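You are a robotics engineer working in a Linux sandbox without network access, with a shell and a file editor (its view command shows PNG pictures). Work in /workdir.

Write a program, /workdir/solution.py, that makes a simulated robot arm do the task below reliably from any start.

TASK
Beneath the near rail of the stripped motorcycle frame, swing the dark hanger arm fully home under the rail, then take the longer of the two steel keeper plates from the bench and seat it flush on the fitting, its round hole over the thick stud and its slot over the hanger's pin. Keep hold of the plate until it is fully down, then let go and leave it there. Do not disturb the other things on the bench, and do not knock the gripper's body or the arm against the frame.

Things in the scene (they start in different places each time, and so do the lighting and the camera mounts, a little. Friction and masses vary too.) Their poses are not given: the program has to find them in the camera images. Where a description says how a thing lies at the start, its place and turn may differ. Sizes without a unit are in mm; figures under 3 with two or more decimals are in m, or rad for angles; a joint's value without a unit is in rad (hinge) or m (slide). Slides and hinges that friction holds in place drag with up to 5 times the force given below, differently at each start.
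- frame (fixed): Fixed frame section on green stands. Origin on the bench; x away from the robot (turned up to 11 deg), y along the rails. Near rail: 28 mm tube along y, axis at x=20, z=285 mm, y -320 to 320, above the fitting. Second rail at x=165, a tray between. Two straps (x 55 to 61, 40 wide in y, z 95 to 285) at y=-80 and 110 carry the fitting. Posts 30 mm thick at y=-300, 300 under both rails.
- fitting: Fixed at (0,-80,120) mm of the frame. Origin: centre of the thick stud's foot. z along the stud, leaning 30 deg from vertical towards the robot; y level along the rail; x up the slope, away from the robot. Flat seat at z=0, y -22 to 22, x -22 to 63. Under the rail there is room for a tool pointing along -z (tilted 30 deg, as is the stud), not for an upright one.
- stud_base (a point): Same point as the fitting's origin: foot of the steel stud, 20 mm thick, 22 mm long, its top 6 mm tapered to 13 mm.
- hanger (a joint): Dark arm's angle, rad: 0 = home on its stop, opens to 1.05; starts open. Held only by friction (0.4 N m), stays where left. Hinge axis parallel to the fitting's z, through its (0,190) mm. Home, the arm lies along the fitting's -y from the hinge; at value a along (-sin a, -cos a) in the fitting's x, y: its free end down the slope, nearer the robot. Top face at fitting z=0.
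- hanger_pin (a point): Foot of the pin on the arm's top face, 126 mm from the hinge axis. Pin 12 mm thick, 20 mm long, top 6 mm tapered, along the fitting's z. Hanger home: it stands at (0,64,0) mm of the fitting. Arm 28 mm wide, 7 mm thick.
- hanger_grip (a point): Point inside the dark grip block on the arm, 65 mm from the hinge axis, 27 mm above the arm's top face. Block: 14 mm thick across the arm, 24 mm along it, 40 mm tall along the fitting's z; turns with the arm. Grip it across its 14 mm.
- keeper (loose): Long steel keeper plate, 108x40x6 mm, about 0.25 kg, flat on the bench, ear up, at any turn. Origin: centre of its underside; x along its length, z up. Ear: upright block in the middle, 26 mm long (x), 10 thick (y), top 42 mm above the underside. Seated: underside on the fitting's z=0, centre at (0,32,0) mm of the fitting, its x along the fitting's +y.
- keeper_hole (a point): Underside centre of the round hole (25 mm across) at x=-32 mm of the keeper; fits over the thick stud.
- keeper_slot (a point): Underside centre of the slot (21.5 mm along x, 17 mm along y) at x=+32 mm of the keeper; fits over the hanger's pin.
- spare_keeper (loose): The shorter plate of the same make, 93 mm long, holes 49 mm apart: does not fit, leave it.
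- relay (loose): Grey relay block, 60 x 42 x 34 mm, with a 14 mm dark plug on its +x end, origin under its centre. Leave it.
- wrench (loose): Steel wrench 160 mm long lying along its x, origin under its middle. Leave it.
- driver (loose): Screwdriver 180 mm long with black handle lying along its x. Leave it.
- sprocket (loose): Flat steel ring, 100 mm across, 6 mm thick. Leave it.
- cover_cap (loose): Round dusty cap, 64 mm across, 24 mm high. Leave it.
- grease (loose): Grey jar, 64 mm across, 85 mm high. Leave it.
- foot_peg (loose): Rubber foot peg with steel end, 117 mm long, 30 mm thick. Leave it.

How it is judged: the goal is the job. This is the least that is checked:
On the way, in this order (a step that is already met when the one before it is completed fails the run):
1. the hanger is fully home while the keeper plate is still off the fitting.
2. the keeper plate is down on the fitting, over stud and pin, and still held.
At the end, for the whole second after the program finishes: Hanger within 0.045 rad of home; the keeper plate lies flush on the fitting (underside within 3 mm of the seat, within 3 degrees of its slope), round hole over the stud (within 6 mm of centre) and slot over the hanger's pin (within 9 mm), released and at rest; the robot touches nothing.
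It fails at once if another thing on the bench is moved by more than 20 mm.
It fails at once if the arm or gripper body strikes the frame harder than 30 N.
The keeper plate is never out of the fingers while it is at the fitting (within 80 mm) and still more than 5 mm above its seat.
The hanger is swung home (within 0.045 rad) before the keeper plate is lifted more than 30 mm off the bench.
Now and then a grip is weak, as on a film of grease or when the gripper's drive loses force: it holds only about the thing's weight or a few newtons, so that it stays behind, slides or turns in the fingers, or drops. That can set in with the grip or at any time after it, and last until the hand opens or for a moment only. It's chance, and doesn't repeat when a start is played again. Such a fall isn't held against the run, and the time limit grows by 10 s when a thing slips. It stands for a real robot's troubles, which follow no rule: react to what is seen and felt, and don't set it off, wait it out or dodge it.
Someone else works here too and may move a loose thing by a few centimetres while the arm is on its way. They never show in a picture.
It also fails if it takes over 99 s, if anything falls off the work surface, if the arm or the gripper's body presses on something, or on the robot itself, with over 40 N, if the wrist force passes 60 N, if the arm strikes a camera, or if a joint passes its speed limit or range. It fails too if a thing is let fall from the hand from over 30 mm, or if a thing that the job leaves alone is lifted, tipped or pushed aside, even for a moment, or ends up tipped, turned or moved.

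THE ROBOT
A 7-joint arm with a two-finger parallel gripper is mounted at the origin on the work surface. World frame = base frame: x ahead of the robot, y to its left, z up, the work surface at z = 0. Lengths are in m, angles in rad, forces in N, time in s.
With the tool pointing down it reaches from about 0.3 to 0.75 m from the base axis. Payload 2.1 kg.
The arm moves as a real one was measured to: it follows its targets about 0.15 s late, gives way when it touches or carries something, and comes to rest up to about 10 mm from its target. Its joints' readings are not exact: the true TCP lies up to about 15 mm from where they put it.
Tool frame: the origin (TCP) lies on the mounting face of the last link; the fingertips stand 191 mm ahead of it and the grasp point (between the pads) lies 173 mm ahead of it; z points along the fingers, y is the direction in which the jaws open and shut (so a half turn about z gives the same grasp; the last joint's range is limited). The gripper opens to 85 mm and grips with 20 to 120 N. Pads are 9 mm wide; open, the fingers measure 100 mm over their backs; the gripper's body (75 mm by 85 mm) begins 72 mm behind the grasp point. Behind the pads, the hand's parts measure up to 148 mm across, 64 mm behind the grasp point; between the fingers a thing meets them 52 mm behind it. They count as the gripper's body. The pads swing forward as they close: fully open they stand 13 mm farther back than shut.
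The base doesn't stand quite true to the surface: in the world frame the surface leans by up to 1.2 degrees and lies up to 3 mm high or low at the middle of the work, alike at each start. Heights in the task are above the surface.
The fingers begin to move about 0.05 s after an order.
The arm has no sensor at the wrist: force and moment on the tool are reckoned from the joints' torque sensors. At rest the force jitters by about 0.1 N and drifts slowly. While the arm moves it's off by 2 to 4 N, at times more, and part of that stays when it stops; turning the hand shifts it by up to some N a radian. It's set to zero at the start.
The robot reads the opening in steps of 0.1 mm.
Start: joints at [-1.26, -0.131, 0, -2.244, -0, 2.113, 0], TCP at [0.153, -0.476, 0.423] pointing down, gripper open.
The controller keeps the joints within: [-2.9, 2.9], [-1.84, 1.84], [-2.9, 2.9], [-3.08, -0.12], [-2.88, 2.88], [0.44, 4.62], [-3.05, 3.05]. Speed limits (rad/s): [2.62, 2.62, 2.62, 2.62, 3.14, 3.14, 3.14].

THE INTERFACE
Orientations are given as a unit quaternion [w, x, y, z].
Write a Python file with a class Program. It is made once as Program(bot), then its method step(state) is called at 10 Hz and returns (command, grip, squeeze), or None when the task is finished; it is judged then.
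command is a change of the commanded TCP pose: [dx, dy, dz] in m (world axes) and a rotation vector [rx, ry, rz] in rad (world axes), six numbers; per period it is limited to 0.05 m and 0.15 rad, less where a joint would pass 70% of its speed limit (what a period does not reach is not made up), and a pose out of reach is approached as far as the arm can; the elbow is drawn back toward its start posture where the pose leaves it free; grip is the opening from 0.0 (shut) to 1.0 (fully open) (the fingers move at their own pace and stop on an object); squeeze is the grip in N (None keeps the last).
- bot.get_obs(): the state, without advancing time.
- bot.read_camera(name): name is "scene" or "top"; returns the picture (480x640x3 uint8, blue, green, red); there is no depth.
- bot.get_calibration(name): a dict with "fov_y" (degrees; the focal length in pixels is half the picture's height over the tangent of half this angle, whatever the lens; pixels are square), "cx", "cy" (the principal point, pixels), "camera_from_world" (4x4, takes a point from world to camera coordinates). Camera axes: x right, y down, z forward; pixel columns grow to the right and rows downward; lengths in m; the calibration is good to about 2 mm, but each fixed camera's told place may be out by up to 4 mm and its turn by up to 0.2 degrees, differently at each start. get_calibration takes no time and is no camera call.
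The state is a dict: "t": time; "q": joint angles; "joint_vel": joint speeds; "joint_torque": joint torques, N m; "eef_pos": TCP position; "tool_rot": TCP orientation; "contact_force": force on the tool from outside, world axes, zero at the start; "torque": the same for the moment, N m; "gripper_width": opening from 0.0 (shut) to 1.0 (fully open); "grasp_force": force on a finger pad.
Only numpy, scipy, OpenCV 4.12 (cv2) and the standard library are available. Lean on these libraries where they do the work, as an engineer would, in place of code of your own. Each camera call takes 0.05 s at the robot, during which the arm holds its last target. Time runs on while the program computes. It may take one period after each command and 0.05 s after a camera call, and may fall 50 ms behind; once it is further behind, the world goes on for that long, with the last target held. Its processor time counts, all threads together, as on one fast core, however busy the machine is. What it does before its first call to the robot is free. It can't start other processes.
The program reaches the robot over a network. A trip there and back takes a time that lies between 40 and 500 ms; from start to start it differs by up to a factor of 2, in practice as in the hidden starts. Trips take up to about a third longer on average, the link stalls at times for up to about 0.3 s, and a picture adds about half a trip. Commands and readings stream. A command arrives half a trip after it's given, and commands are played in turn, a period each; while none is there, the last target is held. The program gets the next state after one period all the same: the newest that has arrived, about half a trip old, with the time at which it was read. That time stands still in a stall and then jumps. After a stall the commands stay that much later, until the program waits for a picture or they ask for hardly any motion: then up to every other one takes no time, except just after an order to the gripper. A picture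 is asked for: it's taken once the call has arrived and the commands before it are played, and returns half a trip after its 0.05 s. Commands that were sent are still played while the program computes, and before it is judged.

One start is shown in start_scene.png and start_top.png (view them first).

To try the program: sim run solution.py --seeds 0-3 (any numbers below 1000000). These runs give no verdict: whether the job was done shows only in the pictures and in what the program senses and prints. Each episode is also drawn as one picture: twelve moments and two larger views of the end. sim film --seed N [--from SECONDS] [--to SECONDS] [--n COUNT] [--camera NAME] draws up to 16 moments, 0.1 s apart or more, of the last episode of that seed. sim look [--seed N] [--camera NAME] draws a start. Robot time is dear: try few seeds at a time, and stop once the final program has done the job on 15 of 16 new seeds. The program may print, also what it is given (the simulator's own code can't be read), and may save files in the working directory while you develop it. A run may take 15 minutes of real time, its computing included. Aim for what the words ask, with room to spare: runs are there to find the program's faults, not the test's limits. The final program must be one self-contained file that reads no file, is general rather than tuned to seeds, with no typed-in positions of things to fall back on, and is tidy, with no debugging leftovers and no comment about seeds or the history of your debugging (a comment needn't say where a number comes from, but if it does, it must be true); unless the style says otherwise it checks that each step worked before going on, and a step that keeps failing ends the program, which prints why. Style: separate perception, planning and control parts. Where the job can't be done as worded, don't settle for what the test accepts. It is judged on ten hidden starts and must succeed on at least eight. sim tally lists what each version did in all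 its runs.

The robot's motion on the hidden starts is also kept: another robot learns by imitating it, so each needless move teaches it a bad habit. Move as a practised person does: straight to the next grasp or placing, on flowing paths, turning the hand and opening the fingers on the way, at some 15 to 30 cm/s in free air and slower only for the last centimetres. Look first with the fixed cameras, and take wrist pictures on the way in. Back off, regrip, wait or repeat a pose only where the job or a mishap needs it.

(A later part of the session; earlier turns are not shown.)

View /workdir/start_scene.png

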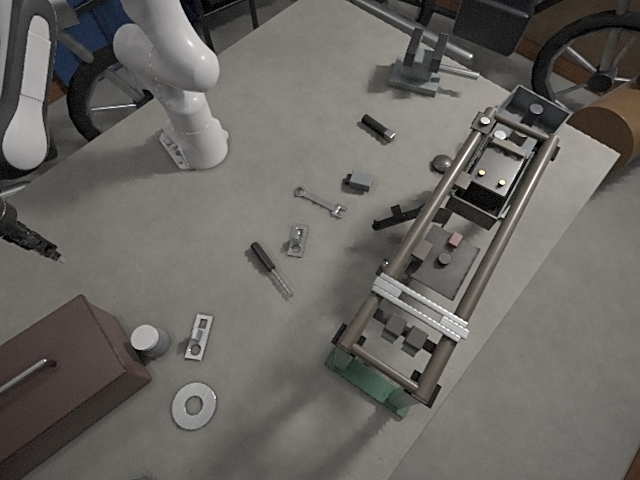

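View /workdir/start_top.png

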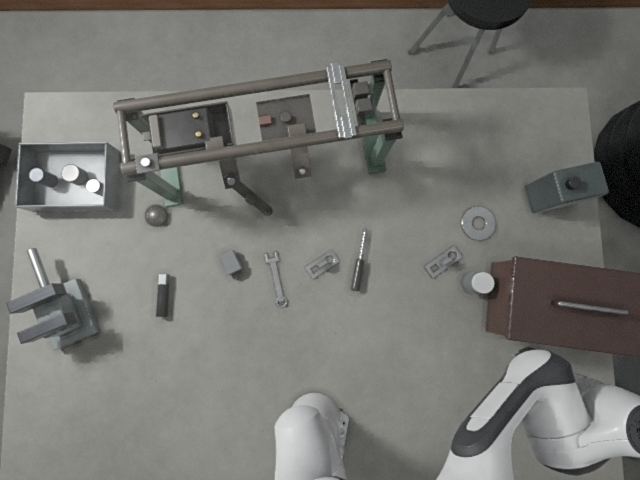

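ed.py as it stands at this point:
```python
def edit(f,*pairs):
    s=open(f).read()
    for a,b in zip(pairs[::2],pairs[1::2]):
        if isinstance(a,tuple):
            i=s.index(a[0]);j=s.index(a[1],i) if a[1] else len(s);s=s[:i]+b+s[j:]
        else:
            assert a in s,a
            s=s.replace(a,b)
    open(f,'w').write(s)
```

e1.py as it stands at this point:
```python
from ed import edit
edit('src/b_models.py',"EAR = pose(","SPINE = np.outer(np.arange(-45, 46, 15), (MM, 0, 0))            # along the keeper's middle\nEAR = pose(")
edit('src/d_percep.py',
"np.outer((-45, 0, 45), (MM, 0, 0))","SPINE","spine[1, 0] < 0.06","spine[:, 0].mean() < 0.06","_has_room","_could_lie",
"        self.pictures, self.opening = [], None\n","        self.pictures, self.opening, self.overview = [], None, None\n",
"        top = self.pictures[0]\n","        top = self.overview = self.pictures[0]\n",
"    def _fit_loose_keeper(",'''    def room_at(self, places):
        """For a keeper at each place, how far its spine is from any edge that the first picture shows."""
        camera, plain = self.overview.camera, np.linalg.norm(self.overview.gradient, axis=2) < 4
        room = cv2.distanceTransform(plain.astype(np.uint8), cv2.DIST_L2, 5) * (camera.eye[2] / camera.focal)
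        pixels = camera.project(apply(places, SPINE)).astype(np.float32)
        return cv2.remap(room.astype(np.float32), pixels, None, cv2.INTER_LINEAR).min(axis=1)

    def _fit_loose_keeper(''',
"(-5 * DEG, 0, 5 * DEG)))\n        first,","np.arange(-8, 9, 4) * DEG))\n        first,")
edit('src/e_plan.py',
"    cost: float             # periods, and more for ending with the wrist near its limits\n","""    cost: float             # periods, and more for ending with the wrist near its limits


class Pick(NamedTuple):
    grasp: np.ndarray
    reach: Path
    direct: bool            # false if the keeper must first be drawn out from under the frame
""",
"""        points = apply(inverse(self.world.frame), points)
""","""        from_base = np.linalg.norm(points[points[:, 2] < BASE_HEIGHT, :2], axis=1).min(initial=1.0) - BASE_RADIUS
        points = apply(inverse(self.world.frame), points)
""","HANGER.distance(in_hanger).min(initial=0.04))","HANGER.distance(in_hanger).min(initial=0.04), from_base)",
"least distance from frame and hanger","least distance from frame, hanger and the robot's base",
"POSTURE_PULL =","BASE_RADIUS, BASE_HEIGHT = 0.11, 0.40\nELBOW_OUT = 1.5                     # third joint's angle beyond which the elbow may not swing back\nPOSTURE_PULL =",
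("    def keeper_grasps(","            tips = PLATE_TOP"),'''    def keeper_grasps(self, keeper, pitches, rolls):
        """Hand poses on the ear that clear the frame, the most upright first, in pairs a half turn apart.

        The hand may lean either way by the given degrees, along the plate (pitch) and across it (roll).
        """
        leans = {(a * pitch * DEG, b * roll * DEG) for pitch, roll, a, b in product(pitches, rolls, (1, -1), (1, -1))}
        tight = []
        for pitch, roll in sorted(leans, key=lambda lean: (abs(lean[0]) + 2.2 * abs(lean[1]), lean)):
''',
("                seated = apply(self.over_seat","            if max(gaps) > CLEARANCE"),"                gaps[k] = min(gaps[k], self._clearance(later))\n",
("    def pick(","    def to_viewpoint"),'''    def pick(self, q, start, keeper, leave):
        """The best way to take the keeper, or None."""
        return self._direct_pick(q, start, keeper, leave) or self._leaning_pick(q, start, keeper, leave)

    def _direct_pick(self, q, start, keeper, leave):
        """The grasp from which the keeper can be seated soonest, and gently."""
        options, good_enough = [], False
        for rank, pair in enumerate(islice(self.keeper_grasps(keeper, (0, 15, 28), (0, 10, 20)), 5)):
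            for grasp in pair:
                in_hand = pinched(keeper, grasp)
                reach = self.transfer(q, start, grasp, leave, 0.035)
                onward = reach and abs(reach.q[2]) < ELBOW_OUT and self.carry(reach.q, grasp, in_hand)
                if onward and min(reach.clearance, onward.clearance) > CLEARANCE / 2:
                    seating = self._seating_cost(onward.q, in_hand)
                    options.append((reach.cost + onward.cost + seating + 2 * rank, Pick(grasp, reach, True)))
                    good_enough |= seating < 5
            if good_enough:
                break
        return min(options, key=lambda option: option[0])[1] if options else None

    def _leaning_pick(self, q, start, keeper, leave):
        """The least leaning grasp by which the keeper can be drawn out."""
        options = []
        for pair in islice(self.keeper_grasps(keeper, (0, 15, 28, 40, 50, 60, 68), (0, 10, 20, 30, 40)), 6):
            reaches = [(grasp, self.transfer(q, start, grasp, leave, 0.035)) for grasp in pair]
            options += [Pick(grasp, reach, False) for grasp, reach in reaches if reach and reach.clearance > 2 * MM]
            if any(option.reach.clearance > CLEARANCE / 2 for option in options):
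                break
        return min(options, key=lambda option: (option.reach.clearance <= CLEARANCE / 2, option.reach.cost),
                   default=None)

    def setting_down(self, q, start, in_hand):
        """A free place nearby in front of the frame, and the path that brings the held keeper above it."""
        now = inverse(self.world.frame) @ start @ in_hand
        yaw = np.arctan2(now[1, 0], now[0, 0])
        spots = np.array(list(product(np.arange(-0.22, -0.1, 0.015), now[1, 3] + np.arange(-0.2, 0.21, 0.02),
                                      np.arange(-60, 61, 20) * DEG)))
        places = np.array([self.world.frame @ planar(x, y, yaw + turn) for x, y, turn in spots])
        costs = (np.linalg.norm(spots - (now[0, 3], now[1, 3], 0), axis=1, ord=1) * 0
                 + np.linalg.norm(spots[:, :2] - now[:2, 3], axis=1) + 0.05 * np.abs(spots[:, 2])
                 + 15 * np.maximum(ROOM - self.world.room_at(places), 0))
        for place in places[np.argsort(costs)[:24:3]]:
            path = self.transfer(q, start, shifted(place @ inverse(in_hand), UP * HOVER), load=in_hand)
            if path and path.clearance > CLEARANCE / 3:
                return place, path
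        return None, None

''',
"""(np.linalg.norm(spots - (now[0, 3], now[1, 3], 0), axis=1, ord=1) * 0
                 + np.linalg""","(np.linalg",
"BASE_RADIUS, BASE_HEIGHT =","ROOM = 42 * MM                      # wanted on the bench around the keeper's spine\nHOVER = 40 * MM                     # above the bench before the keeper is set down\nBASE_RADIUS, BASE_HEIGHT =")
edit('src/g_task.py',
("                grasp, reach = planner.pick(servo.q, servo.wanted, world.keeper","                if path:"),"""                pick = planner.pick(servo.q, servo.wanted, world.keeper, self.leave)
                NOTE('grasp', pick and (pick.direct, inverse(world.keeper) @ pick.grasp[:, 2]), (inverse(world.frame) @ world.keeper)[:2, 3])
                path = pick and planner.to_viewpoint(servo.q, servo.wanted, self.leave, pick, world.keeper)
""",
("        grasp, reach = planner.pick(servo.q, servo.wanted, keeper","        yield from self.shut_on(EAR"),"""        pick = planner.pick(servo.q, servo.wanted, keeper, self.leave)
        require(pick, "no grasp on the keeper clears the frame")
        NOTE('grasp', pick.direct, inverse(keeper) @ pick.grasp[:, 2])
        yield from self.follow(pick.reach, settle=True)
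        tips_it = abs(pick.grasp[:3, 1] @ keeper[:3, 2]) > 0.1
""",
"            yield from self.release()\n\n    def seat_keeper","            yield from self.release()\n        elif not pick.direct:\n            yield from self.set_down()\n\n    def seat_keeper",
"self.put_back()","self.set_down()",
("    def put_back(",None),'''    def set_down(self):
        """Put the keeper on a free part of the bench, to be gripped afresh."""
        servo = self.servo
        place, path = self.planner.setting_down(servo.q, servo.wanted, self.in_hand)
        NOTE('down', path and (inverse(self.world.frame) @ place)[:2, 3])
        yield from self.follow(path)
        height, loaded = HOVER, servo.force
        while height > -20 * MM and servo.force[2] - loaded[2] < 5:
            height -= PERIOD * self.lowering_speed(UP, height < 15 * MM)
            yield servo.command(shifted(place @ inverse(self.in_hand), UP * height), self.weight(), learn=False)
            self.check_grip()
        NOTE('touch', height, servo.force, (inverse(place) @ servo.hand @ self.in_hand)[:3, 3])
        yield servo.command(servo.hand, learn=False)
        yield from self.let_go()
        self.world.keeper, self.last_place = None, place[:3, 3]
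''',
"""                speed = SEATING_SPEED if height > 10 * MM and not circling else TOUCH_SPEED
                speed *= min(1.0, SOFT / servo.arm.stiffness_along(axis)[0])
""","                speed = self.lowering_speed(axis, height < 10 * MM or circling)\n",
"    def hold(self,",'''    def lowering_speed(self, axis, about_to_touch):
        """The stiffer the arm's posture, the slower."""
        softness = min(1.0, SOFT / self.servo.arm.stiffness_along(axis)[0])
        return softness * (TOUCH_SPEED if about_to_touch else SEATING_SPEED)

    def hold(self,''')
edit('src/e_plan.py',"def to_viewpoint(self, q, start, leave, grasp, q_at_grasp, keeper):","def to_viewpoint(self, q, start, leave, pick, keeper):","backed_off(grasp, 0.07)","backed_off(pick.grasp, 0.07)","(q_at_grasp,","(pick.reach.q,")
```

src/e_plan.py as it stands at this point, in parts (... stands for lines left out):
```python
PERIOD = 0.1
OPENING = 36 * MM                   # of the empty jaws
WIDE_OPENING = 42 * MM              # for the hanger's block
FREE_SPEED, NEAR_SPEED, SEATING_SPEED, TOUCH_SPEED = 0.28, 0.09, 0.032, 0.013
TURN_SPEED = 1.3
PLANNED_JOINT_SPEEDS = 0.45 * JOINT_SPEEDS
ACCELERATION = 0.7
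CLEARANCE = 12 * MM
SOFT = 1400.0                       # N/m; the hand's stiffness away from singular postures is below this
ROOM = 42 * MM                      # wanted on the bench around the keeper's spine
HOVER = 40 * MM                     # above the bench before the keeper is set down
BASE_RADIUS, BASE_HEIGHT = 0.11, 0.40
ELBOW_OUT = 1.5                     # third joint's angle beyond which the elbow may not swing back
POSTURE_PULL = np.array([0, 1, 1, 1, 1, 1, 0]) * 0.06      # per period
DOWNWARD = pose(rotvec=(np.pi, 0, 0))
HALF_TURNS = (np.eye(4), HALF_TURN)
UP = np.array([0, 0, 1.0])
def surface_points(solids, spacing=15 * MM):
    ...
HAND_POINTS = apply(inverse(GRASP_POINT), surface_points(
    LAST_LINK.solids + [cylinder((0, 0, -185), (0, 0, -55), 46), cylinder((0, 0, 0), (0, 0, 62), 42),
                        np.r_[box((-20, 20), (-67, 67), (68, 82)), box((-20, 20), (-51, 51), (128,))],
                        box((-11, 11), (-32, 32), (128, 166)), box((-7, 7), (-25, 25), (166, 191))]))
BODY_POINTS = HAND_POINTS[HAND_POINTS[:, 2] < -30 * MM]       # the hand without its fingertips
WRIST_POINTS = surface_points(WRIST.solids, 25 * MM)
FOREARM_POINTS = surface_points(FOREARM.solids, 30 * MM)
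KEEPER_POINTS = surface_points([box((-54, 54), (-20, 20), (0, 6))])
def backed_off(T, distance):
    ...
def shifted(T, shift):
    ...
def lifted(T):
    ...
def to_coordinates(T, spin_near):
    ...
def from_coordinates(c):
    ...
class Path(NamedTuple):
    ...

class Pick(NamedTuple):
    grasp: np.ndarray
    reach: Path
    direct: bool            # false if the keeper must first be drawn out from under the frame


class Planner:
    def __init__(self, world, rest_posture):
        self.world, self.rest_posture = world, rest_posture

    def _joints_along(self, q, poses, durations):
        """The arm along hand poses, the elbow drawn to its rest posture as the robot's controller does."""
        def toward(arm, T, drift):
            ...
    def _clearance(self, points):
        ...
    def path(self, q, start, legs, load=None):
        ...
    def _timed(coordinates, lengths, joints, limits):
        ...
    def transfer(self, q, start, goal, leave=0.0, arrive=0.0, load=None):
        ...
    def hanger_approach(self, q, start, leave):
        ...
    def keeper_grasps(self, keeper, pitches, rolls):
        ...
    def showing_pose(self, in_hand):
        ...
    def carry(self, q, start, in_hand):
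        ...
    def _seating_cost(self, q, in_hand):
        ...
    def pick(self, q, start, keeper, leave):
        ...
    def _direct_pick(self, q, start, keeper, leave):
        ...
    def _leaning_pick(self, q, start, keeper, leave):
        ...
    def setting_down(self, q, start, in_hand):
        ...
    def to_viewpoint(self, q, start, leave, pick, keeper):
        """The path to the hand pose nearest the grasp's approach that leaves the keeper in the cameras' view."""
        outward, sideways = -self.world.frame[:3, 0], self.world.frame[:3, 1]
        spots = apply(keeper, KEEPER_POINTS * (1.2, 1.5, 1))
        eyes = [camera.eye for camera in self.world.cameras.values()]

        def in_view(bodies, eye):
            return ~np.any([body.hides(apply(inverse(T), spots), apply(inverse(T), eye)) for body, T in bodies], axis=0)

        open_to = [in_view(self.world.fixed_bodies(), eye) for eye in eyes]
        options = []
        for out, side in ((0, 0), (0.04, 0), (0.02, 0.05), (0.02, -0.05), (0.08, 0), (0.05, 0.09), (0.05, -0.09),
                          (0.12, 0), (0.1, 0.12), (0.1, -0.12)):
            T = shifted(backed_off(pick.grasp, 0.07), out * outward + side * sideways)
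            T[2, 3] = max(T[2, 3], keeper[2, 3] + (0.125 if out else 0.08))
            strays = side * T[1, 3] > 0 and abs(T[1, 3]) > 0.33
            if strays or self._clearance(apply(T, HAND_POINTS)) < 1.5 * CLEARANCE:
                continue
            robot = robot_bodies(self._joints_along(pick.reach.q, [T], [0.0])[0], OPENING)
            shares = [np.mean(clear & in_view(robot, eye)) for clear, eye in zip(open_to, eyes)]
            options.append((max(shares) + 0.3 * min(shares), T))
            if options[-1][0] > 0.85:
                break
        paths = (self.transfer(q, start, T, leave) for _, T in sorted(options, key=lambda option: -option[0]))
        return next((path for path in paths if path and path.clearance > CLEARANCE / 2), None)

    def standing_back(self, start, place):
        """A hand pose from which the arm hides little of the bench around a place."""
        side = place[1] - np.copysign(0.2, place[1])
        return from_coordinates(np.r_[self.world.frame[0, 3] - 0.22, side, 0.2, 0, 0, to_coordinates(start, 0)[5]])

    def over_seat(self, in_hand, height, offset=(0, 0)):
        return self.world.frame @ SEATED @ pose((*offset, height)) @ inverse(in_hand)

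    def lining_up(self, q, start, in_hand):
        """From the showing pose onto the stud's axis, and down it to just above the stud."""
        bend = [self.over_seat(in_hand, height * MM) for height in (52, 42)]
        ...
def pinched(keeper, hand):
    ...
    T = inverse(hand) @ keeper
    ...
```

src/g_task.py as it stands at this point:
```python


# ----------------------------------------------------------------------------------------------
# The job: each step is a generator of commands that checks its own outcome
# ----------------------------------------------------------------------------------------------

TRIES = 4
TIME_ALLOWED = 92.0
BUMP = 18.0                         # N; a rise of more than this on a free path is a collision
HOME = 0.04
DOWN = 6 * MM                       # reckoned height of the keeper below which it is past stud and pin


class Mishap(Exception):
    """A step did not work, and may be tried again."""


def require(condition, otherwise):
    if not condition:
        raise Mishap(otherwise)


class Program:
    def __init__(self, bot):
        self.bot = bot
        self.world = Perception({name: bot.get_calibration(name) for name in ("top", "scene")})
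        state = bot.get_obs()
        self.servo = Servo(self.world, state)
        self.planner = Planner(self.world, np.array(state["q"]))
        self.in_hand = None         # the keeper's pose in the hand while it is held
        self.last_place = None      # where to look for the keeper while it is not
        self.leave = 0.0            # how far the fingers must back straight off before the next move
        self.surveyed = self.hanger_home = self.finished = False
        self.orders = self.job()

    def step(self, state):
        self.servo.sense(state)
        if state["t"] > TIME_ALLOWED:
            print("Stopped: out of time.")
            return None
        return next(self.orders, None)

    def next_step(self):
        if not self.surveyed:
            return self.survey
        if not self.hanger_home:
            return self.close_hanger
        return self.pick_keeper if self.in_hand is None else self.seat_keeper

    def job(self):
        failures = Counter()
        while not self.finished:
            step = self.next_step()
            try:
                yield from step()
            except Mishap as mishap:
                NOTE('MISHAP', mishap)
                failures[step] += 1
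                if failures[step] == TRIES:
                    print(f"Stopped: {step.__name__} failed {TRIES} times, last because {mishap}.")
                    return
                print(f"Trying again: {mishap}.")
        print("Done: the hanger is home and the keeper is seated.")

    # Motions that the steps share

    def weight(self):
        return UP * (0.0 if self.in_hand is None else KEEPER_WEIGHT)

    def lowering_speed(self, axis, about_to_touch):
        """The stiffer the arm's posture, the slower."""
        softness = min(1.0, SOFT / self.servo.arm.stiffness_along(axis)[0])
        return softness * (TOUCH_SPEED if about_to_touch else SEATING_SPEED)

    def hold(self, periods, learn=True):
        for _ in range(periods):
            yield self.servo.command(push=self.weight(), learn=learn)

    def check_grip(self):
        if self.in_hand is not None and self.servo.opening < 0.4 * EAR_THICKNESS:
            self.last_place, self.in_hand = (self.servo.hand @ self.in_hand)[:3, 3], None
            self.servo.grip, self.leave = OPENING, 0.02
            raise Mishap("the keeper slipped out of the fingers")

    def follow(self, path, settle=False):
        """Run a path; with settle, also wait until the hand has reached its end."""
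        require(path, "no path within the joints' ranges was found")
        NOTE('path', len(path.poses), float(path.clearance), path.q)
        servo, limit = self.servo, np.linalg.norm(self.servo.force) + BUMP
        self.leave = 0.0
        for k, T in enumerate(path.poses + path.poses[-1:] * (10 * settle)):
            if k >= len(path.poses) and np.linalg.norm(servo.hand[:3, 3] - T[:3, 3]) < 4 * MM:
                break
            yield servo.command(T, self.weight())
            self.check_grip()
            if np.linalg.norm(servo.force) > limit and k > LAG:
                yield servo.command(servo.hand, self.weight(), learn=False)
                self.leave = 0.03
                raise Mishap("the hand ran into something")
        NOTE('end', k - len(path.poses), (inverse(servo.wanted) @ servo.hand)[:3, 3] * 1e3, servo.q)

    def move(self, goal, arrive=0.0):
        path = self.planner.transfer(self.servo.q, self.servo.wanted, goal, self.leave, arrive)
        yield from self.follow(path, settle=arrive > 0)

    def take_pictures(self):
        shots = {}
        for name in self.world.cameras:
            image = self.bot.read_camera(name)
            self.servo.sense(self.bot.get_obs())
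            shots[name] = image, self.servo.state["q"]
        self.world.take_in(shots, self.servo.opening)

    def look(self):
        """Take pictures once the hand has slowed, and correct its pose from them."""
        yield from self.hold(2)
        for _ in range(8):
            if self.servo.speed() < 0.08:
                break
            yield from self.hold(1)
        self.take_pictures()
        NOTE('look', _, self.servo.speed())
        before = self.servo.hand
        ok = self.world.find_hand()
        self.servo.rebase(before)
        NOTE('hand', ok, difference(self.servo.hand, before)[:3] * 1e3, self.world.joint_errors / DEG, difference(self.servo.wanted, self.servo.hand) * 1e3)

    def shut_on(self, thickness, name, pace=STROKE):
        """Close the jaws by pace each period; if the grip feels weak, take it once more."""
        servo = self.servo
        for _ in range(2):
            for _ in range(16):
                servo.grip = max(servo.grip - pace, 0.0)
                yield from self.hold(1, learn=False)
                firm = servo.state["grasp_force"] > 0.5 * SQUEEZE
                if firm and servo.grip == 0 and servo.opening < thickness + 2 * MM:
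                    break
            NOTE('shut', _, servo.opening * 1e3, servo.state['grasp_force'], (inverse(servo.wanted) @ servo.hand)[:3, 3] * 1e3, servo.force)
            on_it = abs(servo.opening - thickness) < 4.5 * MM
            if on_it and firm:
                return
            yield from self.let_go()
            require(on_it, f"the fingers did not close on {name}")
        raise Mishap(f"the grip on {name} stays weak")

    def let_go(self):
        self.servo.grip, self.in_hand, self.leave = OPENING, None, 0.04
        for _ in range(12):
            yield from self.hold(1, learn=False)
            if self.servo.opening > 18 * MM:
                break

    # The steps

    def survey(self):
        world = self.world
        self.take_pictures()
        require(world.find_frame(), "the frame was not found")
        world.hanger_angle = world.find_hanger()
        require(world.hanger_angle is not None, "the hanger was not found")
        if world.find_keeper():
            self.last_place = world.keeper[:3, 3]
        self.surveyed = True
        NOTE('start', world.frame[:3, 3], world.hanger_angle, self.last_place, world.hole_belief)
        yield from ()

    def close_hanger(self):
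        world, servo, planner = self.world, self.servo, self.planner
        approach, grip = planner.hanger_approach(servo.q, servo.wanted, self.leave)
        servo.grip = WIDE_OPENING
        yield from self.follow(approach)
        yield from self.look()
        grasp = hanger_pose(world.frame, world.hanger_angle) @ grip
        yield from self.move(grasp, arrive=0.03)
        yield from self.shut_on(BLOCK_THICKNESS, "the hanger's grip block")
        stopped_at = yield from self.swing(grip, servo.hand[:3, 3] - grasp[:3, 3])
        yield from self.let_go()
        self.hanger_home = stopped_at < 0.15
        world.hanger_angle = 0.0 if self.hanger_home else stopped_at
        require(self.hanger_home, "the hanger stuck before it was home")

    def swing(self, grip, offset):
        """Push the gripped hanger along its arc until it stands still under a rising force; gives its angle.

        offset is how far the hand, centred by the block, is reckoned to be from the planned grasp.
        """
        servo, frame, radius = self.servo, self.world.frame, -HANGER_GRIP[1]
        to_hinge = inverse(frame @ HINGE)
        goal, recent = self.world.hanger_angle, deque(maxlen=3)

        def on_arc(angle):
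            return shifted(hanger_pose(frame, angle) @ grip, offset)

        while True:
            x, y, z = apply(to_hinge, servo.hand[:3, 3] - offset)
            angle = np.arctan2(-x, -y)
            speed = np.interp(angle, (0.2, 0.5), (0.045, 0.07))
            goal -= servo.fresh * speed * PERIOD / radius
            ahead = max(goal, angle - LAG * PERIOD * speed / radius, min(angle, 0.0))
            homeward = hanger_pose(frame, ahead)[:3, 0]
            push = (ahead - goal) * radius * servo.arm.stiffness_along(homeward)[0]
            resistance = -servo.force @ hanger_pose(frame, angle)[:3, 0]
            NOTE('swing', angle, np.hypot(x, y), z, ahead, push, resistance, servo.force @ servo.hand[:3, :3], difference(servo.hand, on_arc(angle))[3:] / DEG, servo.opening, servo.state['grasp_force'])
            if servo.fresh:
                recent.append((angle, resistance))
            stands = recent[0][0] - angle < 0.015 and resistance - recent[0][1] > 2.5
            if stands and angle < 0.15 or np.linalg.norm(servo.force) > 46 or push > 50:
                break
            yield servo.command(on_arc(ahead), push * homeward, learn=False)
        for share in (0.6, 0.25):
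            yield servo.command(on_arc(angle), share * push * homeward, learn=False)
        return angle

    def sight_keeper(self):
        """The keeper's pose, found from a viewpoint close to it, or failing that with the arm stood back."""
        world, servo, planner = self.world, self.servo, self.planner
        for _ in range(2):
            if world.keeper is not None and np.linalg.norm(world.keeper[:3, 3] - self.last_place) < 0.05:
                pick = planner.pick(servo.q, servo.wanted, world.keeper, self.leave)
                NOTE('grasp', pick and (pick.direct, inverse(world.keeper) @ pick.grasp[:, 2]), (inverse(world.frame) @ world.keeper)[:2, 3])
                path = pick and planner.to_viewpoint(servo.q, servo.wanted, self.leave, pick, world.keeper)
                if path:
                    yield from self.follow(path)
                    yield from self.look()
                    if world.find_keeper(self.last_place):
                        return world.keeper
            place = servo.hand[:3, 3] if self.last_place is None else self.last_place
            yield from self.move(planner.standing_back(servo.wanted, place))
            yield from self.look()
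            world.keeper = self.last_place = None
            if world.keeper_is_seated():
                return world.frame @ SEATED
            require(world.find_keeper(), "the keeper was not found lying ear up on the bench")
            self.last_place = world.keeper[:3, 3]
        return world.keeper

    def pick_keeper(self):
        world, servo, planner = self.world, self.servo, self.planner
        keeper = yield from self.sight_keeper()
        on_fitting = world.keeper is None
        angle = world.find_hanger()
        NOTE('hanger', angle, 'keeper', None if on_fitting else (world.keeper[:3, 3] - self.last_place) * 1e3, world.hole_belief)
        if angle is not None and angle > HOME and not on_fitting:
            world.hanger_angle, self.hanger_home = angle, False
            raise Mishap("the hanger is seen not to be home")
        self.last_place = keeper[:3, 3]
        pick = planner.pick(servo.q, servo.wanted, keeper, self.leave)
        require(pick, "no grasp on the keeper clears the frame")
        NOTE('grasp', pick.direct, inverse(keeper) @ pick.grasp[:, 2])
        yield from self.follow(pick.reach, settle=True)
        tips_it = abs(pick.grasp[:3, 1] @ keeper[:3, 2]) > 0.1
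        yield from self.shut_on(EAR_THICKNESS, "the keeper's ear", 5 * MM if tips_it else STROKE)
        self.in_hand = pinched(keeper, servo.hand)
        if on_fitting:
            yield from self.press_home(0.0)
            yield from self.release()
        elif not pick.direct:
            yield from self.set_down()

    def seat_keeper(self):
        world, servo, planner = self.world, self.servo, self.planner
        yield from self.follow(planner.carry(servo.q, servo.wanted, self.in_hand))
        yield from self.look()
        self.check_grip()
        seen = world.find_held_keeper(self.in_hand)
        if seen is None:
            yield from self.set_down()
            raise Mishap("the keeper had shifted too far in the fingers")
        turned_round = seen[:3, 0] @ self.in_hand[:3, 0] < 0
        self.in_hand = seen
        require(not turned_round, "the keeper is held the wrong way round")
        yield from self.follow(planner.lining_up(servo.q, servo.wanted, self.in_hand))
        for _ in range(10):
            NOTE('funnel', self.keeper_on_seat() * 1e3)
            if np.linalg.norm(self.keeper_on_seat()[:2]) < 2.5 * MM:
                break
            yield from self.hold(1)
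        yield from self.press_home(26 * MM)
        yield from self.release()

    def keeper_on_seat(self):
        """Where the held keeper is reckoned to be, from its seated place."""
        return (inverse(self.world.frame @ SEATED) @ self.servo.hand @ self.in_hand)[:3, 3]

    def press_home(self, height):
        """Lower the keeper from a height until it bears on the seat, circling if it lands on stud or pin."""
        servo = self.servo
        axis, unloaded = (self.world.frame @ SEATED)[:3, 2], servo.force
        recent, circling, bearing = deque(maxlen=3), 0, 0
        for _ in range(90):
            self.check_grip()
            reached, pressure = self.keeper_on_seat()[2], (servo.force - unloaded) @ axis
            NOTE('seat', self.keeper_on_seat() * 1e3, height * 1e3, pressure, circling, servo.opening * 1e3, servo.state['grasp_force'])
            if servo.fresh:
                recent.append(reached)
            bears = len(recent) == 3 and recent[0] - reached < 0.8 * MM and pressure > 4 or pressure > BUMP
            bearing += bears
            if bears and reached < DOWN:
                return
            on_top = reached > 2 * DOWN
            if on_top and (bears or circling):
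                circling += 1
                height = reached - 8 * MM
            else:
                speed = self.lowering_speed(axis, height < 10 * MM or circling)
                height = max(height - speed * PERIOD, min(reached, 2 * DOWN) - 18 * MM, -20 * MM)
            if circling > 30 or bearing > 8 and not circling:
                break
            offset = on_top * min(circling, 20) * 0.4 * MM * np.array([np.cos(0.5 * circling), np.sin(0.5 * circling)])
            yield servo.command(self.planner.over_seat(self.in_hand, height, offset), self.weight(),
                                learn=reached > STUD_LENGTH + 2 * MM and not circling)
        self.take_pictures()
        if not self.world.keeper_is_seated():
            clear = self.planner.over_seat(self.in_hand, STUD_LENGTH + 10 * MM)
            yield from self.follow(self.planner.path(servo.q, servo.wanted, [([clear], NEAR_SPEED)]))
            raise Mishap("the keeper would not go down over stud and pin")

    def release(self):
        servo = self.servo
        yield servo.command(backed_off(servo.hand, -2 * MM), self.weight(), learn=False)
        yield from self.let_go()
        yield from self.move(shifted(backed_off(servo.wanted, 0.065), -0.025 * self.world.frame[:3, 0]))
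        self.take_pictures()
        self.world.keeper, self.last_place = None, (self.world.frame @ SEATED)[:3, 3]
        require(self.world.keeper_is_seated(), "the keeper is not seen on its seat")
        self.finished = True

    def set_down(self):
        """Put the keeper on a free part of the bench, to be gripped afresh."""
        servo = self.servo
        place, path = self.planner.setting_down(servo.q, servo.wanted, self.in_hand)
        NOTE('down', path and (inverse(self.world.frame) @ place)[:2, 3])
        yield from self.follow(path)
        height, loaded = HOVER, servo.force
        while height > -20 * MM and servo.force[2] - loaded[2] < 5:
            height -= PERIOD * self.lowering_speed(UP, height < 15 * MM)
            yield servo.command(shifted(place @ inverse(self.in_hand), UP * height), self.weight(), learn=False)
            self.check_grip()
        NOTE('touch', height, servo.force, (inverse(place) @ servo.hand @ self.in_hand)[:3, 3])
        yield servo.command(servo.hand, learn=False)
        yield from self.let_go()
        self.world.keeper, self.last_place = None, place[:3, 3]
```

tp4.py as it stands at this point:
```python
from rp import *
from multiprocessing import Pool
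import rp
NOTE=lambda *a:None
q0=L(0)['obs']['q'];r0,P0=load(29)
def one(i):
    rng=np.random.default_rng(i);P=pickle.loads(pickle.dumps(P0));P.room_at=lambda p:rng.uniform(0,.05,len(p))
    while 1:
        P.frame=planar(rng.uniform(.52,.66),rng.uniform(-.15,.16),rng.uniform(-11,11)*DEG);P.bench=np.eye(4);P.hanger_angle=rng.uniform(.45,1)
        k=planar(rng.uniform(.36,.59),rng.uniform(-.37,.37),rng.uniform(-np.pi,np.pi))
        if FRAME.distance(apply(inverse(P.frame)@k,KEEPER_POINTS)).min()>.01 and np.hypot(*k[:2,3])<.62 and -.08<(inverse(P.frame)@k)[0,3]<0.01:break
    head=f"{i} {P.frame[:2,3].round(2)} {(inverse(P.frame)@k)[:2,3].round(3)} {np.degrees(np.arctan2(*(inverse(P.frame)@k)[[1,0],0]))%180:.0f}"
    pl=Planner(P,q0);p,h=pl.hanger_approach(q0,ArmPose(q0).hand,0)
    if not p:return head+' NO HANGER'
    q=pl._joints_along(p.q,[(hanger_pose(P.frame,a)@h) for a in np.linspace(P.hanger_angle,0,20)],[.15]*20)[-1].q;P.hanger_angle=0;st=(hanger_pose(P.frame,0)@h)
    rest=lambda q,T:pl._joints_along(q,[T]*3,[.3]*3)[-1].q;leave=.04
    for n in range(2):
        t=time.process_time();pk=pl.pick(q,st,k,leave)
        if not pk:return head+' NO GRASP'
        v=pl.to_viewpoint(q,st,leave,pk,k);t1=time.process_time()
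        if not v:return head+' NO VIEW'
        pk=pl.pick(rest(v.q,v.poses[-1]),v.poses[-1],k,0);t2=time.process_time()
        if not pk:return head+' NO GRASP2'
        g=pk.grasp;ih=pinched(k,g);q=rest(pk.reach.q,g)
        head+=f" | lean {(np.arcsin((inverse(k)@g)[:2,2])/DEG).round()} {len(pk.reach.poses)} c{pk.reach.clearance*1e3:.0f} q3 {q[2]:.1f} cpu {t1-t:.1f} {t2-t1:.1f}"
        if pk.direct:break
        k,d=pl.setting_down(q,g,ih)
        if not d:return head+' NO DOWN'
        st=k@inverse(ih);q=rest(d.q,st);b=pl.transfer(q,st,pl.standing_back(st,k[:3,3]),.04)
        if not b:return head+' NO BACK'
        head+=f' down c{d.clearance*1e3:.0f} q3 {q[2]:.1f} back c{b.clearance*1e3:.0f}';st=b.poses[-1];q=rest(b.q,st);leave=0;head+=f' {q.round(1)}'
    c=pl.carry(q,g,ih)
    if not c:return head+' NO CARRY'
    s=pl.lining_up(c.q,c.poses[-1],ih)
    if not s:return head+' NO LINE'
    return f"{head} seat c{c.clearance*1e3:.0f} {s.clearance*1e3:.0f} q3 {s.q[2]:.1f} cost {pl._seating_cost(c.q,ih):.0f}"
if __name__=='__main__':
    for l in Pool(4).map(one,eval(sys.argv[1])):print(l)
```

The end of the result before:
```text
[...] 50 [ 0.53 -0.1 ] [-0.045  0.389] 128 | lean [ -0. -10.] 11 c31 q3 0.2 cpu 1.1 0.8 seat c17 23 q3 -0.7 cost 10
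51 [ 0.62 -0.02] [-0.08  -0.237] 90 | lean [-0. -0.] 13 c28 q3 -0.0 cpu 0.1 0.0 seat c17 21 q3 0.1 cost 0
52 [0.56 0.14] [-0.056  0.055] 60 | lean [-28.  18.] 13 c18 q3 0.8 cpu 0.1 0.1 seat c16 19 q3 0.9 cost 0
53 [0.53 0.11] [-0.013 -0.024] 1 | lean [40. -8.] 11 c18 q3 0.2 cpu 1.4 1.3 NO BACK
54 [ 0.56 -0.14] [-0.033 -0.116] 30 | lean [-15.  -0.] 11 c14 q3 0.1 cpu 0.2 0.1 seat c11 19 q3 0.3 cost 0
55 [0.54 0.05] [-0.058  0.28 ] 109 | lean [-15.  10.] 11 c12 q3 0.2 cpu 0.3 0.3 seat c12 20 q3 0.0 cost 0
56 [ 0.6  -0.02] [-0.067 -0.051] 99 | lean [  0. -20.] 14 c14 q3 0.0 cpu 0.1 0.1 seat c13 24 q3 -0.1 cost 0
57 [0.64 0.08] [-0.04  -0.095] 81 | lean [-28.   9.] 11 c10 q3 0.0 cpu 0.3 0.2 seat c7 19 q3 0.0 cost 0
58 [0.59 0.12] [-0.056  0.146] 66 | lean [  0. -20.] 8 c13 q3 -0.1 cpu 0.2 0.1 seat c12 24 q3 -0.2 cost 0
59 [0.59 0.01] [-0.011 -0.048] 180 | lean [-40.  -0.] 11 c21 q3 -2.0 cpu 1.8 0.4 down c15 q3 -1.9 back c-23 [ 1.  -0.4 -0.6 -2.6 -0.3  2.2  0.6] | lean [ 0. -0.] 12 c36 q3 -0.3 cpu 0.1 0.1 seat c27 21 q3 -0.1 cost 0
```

```bash
cd /workdir && cat > e1.py <<'E'
from ed import edit
edit('src/e_plan.py',
("        for place in places[np.argsort(costs)","    def to_viewpoint"),'''        hovers = (shifted(place @ inverse(in_hand), UP * HOVER) for place in places[np.argsort(costs)[:60:4]])
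        return clearest(self.transfer(q, start, hover, load=in_hand) for hover in hovers)

''',
"A free place nearby in front of the frame, and the path that brings the held keeper above it.","The path that brings the held keeper above a free place nearby in front of the frame.",
("        paths = (self.transfer(q, start, T, leave)","    def over_seat"),'''        return clearest(self.transfer(q, start, T, leave) for _, T in sorted(options, key=lambda option: -option[0]))

    def standing_back(self, q, start, leave, place):
        """The path to an upright hand pose from which the arm hides little of the bench around a place."""
        spin, away = to_coordinates(start, 0)[5], -np.copysign(0.2, place[1])
        goals = (from_coordinates([self.world.frame[0, 3] - depth, place[1] + side, 0.2, 0, 0, spin + turn])
                 for side, depth, turn in product((away, -away), (0.22, 0.15), np.sign(q[6]) * np.array([0, 1.2, -1.2])))
        return clearest(self.transfer(q, start, goal, leave) for goal in goals)

''',
"class Planner:",'''def clearest(paths):
    """The first of the paths with room to spare, or else the one with the most; None if all would touch."""
    tight = []
    for path in filter(None, paths):
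        if path.clearance > CLEARANCE / 2:
            return path
        tight += [path] * (path.clearance > 0)
    return max(tight, key=lambda path: path.clearance, default=None)


class Planner:''',"tight += [path] * (path.clearance > 0)","if path.clearance > 0:\n            tight.append(path)")
edit('src/g_task.py',"self.move(planner.standing_back(servo.wanted, place))","self.follow(planner.standing_back(servo.q, servo.wanted, self.leave, place))",
"""        place, path = self.planner.setting_down(servo.q, servo.wanted, self.in_hand)
        NOTE('down', path and (inverse(self.world.frame) @ place)[:2, 3])
        yield from self.follow(path)
""","""        yield from self.follow(self.planner.setting_down(servo.q, servo.wanted, self.in_hand))
        place = shifted(servo.wanted @ self.in_hand, -UP * HOVER)
        NOTE('down', (inverse(self.world.frame) @ place)[:2, 3])
""","no path within the joints' ranges was found","no clear path within the joints' ranges was found")
edit('tp4.py',"k,d=pl.setting_down(q,g,ih)","d=pl.setting_down(q,g,ih)","st=k@inverse(ih);","k=shifted(d.poses[-1]@ih,-UP*HOVER);st=k@inverse(ih);","pl.transfer(q,st,pl.standing_back(st,k[:3,3]),.04)","pl.standing_back(q,st,.04,k[:3,3])")
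E
python3 e1.py; OMP_NUM_THREADS=1 python3 tp4.py "[6,10,15,18,19,29,38,53,59,*range(60,160)]" | grep -E "down|NO|cost [1-9][0-9]|q3 -?[12]"
```

```text
6 [ 0.6  -0.04] [-0.015  0.141] 66 | lean [-28. -35.] 8 c15 q3 -0.2 cpu 0.3 0.1 down c13 q3 -0.3 back c40 [ 0.2 -0.4 -0.4 -2.6 -0.2  2.2  0.9] | lean [ 0. -0.] 10 c39 q3 -0.0 cpu 0.1 0.1 seat c13 21 q3 -0.3 cost 1
10 [0.57 0.06] [-0.008  0.013] 102 NO GRASP
15 [ 0.57 -0.01] [-0.005  0.051] 149 | lean [-68.   7.] 11 c14 q3 -0.0 cpu 0.2 0.2 NO BACK
18 [0.58 0.07] [ 0.009 -0.024] 57 | lean [68. -4.] 13 c6 q3 -2.0 cpu 0.9 0.6 down c3 q3 -2.0 back c40 [ 0.1 -0.5 -0.2 -2.7 -0.1  2.2 -1.2] | lean [ 0. -0.] 10 c20 q3 0.0 cpu 0.1 0.1 seat c12 21 q3 0.0 cost 4
19 [0.53 0.09] [-0.047 -0.115] 164 | lean [-28.  -0.] 11 c26 q3 -1.9 cpu 0.6 0.2 down c21 q3 -1.8 back c7 [ 1.  -0.6 -0.5 -2.8 -0.4  2.2 -1.4] | lean [15. -0.] 13 c21 q3 -0.0 cpu 0.1 0.1 seat c21 19 q3 -0.1 cost 0
29 [0.55 0.14] [-0.03  0.11] 57 | lean [-60.  10.] 11 c16 q3 0.5 cpu 0.3 0.1 down c13 q3 0.2 back c36 [ 1.2  0.9 -0.8 -1.1 -2.5  4.5  2.2] | lean [ 0. 10.] 8 c34 q3 -1.0 cpu 2.0 0.8 seat c27 23 q3 -1.4 cost 4
38 [0.6  0.13] [-0.026 -0.105] 121 | lean [ 68. -11.] 11 c14 q3 -0.3 cpu 0.2 0.2 down c15 q3 -0.3 back c27 [ 0.3 -0.2 -0.7 -2.4 -0.1  2.2 -2.5] | lean [-0. -0.] 8 c32 q3 -0.1 cpu 0.1 0.1 seat c27 22 q3 0.3 cost 0
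53 [0.53 0.11] [-0.013 -0.024] 1 | lean [40. -8.] 11 c18 q3 0.2 cpu 1.5 1.3 NO BACK
59 [0.59 0.01] [-0.011 -0.048] 180 | lean [-40.  -0.] 11 c21 q3 -2.0 cpu 1.8 0.5 down c15 q3 -1.9 back c6 [ 1.2 -0.2 -0.8 -2.4 -0.2  2.2 -0.7] | lean [ 0. -0.] 12 c36 q3 -0.3 cpu 0.1 0.1 seat c27 21 q3 -0.0 cost 0
63 [ 0.57 -0.05] [-0.028 -0.037] 137 | lean [60. -0.] 11 c22 q3 2.0 cpu 0.5 0.2 NO BACK
68 [0.59 0.11] [-0.001  0.03 ] 43 | lean [-68. -11.] 12 c12 q3 -2.0 cpu 0.2 0.2 down c14 q3 -2.2 back c33 [ 0.2 -0.3 -0.2 -2.5 -0.1  2.3 -0.8] | lean [-0. -0.] 8 c23 q3 0.0 cpu 0.1 0.1 seat c22 22 q3 0.1 cost 0
76 [0.6  0.08] [-0.055 -0.075] 75 | lean [50. -0.] 15 c17 q3 -2.1 cpu 0.2 0.5 down c12 q3 -2.0 back c40 [ 0.1 -0.4 -0.5 -2.6 -0.2  2.2 -1.5] | lean [ 0. -0.] 10 c23 q3 -0.1 cpu 0.1 0.1 seat c23 21 q3 0.0 cost 0
78 [0.53 0.01] [-0.047  0.007] 106 NO VIEW
81 [ 0.53 -0.06] [-0.008 -0.005] 7 NO GRASP
82 [0.53 0.  ] [-0.043 -0.068] 79 | lean [68. -0.] 32 c23 q3 -2.2 cpu 0.4 0.1 down c12 q3 -2.1 back c40 [ 0.5 -0.6 -0.1 -2.8 -0.   2.2  2.1] | lean [15. -0.] 10 c35 q3 -0.2 cpu 0.1 0.1 seat c26 19 q3 -0.3 cost 0
84 [ 0.57 -0.08] [-0.003  0.003] 129 | lean [-68. -14.] 12 c8 q3 -0.6 cpu 0.3 0.2 down c7 q3 -0.6 back c9 [ 2.5  0.8 -2.2 -2.6  0.7  2.  -2.6] | lean [-0. -0.] 15 c19 q3 -0.8 cpu 0.1 0.1 seat c17 22 q3 -0.9 cost 0
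85 [ 0.54 -0.01] [-0.069 -0.158] 133 | lean [ 0. 10.] 11 c23 q3 -0.1 cpu 0.3 0.2 seat c15 23 q3 -0.3 cost 14
89 [ 0.59 -0.1 ] [-0.024 -0.13 ] 166 | lean [40. -0.] 12 c21 q3 -2.2 cpu 0.7 0.5 down c15 q3 -2.1 back c40 [-0.5 -0.4  0.2 -2.7  0.1  2.2 -0. ] | lean [ 0. -0.] 13 c40 q3 0.0 cpu 0.1 0.1 seat c27 21 q3 0.0 cost 0
91 [ 0.6  -0.09] [-0.022  0.003] 144 | lean [60. -0.] 11 c19 q3 -0.2 cpu 0.4 0.4 down c14 q3 -0.3 back c15 [-1.  -0.1  0.3 -2.4  0.1  2.2  1. ] | lean [ 0. -0.] 10 c26 q3 0.1 cpu 0.1 0.1 seat c25 21 q3 -0.1 cost 0
96 [0.56 0.07] [-0.016 -0.089] 109 | lean [ 50. -24.] 11 c7 q3 -2.1 cpu 0.3 0.2 down c7 q3 -2.1 back c11 [ 0.1 -0.5 -0.5 -2.7 -0.3  2.2 -2. ] | lean [15. -0.] 10 c40 q3 -0.1 cpu 0.1 0.1 seat c27 19 q3 -0.3 cost 0
97 [ 0.56 -0.12] [-0.051 -0.099] 101 | lean [ -0. -30.] 10 c13 q3 0.0 cpu 0.6 0.6 down c11 q3 -0.1 back c21 [-0.1 -0.6  0.1 -2.8  0.   2.2  1.2] | lean [ 0. -0.] 10 c19 q3 -0.1 cpu 0.1 0.1 seat c19 21 q3 -0.0 cost 0
107 [ 0.58 -0.1 ] [-0.04  -0.098] 93 NO VIEW
112 [ 0.56 -0.12] [0.008 0.022] 152 | lean [-68.  11.] 11 c19 q3 -0.6 cpu 0.3 0.2 down c14 q3 -0.4 back c9 [ 1.6 -1.  -1.6 -1.8  2.1  4.6 -2.1] | lean [-28.  -0.] 8 c40 q3 -2.2 cpu 1.3 0.5 down c40 q3 -2.2 back c40 [ 2.3 -0.8 -1.4 -2.3  2.3  4.3 -1.1] seat c15 19 q3 -1.9 cost 0
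113 [ 0.54 -0.14] [-0.044 -0.018] 49 | lean [-15.  19.] 12 c14 q3 -0.1 cpu 0.9 0.9 seat c12 22 q3 0.2 cost 13
115 [0.58 0.06] [-0.015  0.057] 78 | lean [-40.  29.] 11 c2 q3 0.4 cpu 0.3 0.2 NO BACK
117 [ 0.54 -0.02] [-0.024 -0.072] 136 | lean [60. -0.] 12 c21 q3 -0.0 cpu 0.4 0.3 down c13 q3 -0.1 back c9 [ 0.5 -0.6 -0.2 -2.8 -0.1  2.2 -1.5] | lean [ 0. -0.] 11 c31 q3 -0.2 cpu 0.1 0.1 seat c27 22 q3 0.3 cost 7
119 [0.53 0.05] [-0.021  0.088] 168 | lean [28. -9.] 11 c13 q3 -0.1 cpu 0.9 0.8 seat c7 19 q3 -1.4 cost 13
121 [0.57 0.1 ] [-0.055  0.009] 50 | lean [ 15. -19.] 33 c16 q3 -0.6 cpu 0.1 0.1 seat c11 22 q3 -2.3 cost 0
122 [0.53 0.13] [-0.029 -0.028] 42 | lean [-60.  -0.] 9 c20 q3 0.4 cpu 0.6 0.3 down c12 q3 0.3 back c23 [-1.3 -0.7  1.4 -2.2 -2.3  4.3  2. ] | lean [ 0. -0.] 11 c17 q3 1.9 cpu 0.4 0.3 down c19 q3 1.9 back c19 [-2.4 -0.8  1.4 -2.3 -2.3  4.4  0.8] seat c17 22 q3 1.5 cost 8
123 [ 0.55 -0.14] [ 0.01  -0.111] 128 NO GRASP
132 [ 0.53 -0.02] [-0.003  0.015] 2 | lean [40. -0.] 33 c17 q3 -1.9 cpu 1.4 0.6 NO BACK
136 [ 0.54 -0.13] [-0.005  0.133] 169 | lean [-40.  -0.] 13 c16 q3 2.1 cpu 1.0 0.4 NO BACK
137 [0.53 0.1 ] [ 0.002 -0.117] 21 | lean [50. -0.] 11 c23 q3 -2.0 cpu 2.4 0.2 down c16 q3 -2.1 back c29 [ 0.5 -0.6 -0.1 -2.8 -0.1  2.2 -0.4] | lean [15. -0.] 12 c40 q3 -0.3 cpu 0.1 0.1 seat c22 19 q3 -0.3 cost 0
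140 [0.61 0.02] [-0.02  -0.093] 87 | lean [-40.  15.] 32 c7 q3 0.1 cpu 1.0 1.1 down c5 q3 0.1 back c39 [-0.1 -0.4  0.4 -2.6  0.2  2.2  1.9] | lean [-0. -0.] 11 c24 q3 0.0 cpu 0.1 0.1 seat c24 21 q3 -0.0 cost 0
141 [ 0.61 -0.08] [-0.012 -0.072] 147 | lean [60. -0.] 11 c22 q3 0.0 cpu 0.4 0.3 down c14 q3 -0.0 back c8 [-0.4 -0.  -0.3 -2.3 -0.   2.2 -2. ] | lean [ 0. -0.] 11 c40 q3 0.0 cpu 0.1 0.1 seat c20 21 q3 -0.0 cost 0
145 [ 0.6  -0.07] [-0.013  0.205] 90 | lean [ 0. 20.] 11 c32 q3 0.0 cpu 0.1 0.1 seat c15 24 q3 -1.0 cost 0
150 [0.52 0.14] [0.001 0.033] 111 NO GRASP
153 [ 0.55 -0.13] [0.001 0.056] 127 | lean [68. -0.] 13 c11 q3 -0.1 cpu 0.3 0.2 down c5 q3 -0.1 back c16 [ 0.1 -0.5 -0.6 -2.7 -0.3  2.2  1.1] | lean [ 0. -0.] 8 c40 q3 -0.2 cpu 0.1 0.1 seat c23 21 q3 -0.1 cost 0
155 [0.52 0.12] [-0.007 -0.066] 75 | lean [68. -0.] 13 c7 q3 -2.1 cpu 0.5 0.1 down c11 q3 -2.1 back c40 [-0.1 -0.6 -0.4 -2.8 -0.3  2.2  1.4] | lean [15. -0.] 10 c26 q3 -0.1 cpu 0.1 0.1 seat c24 19 q3 -0.2 cost 0
156 [0.57 0.09] [0.005 0.025] 9 NO GRASP
```

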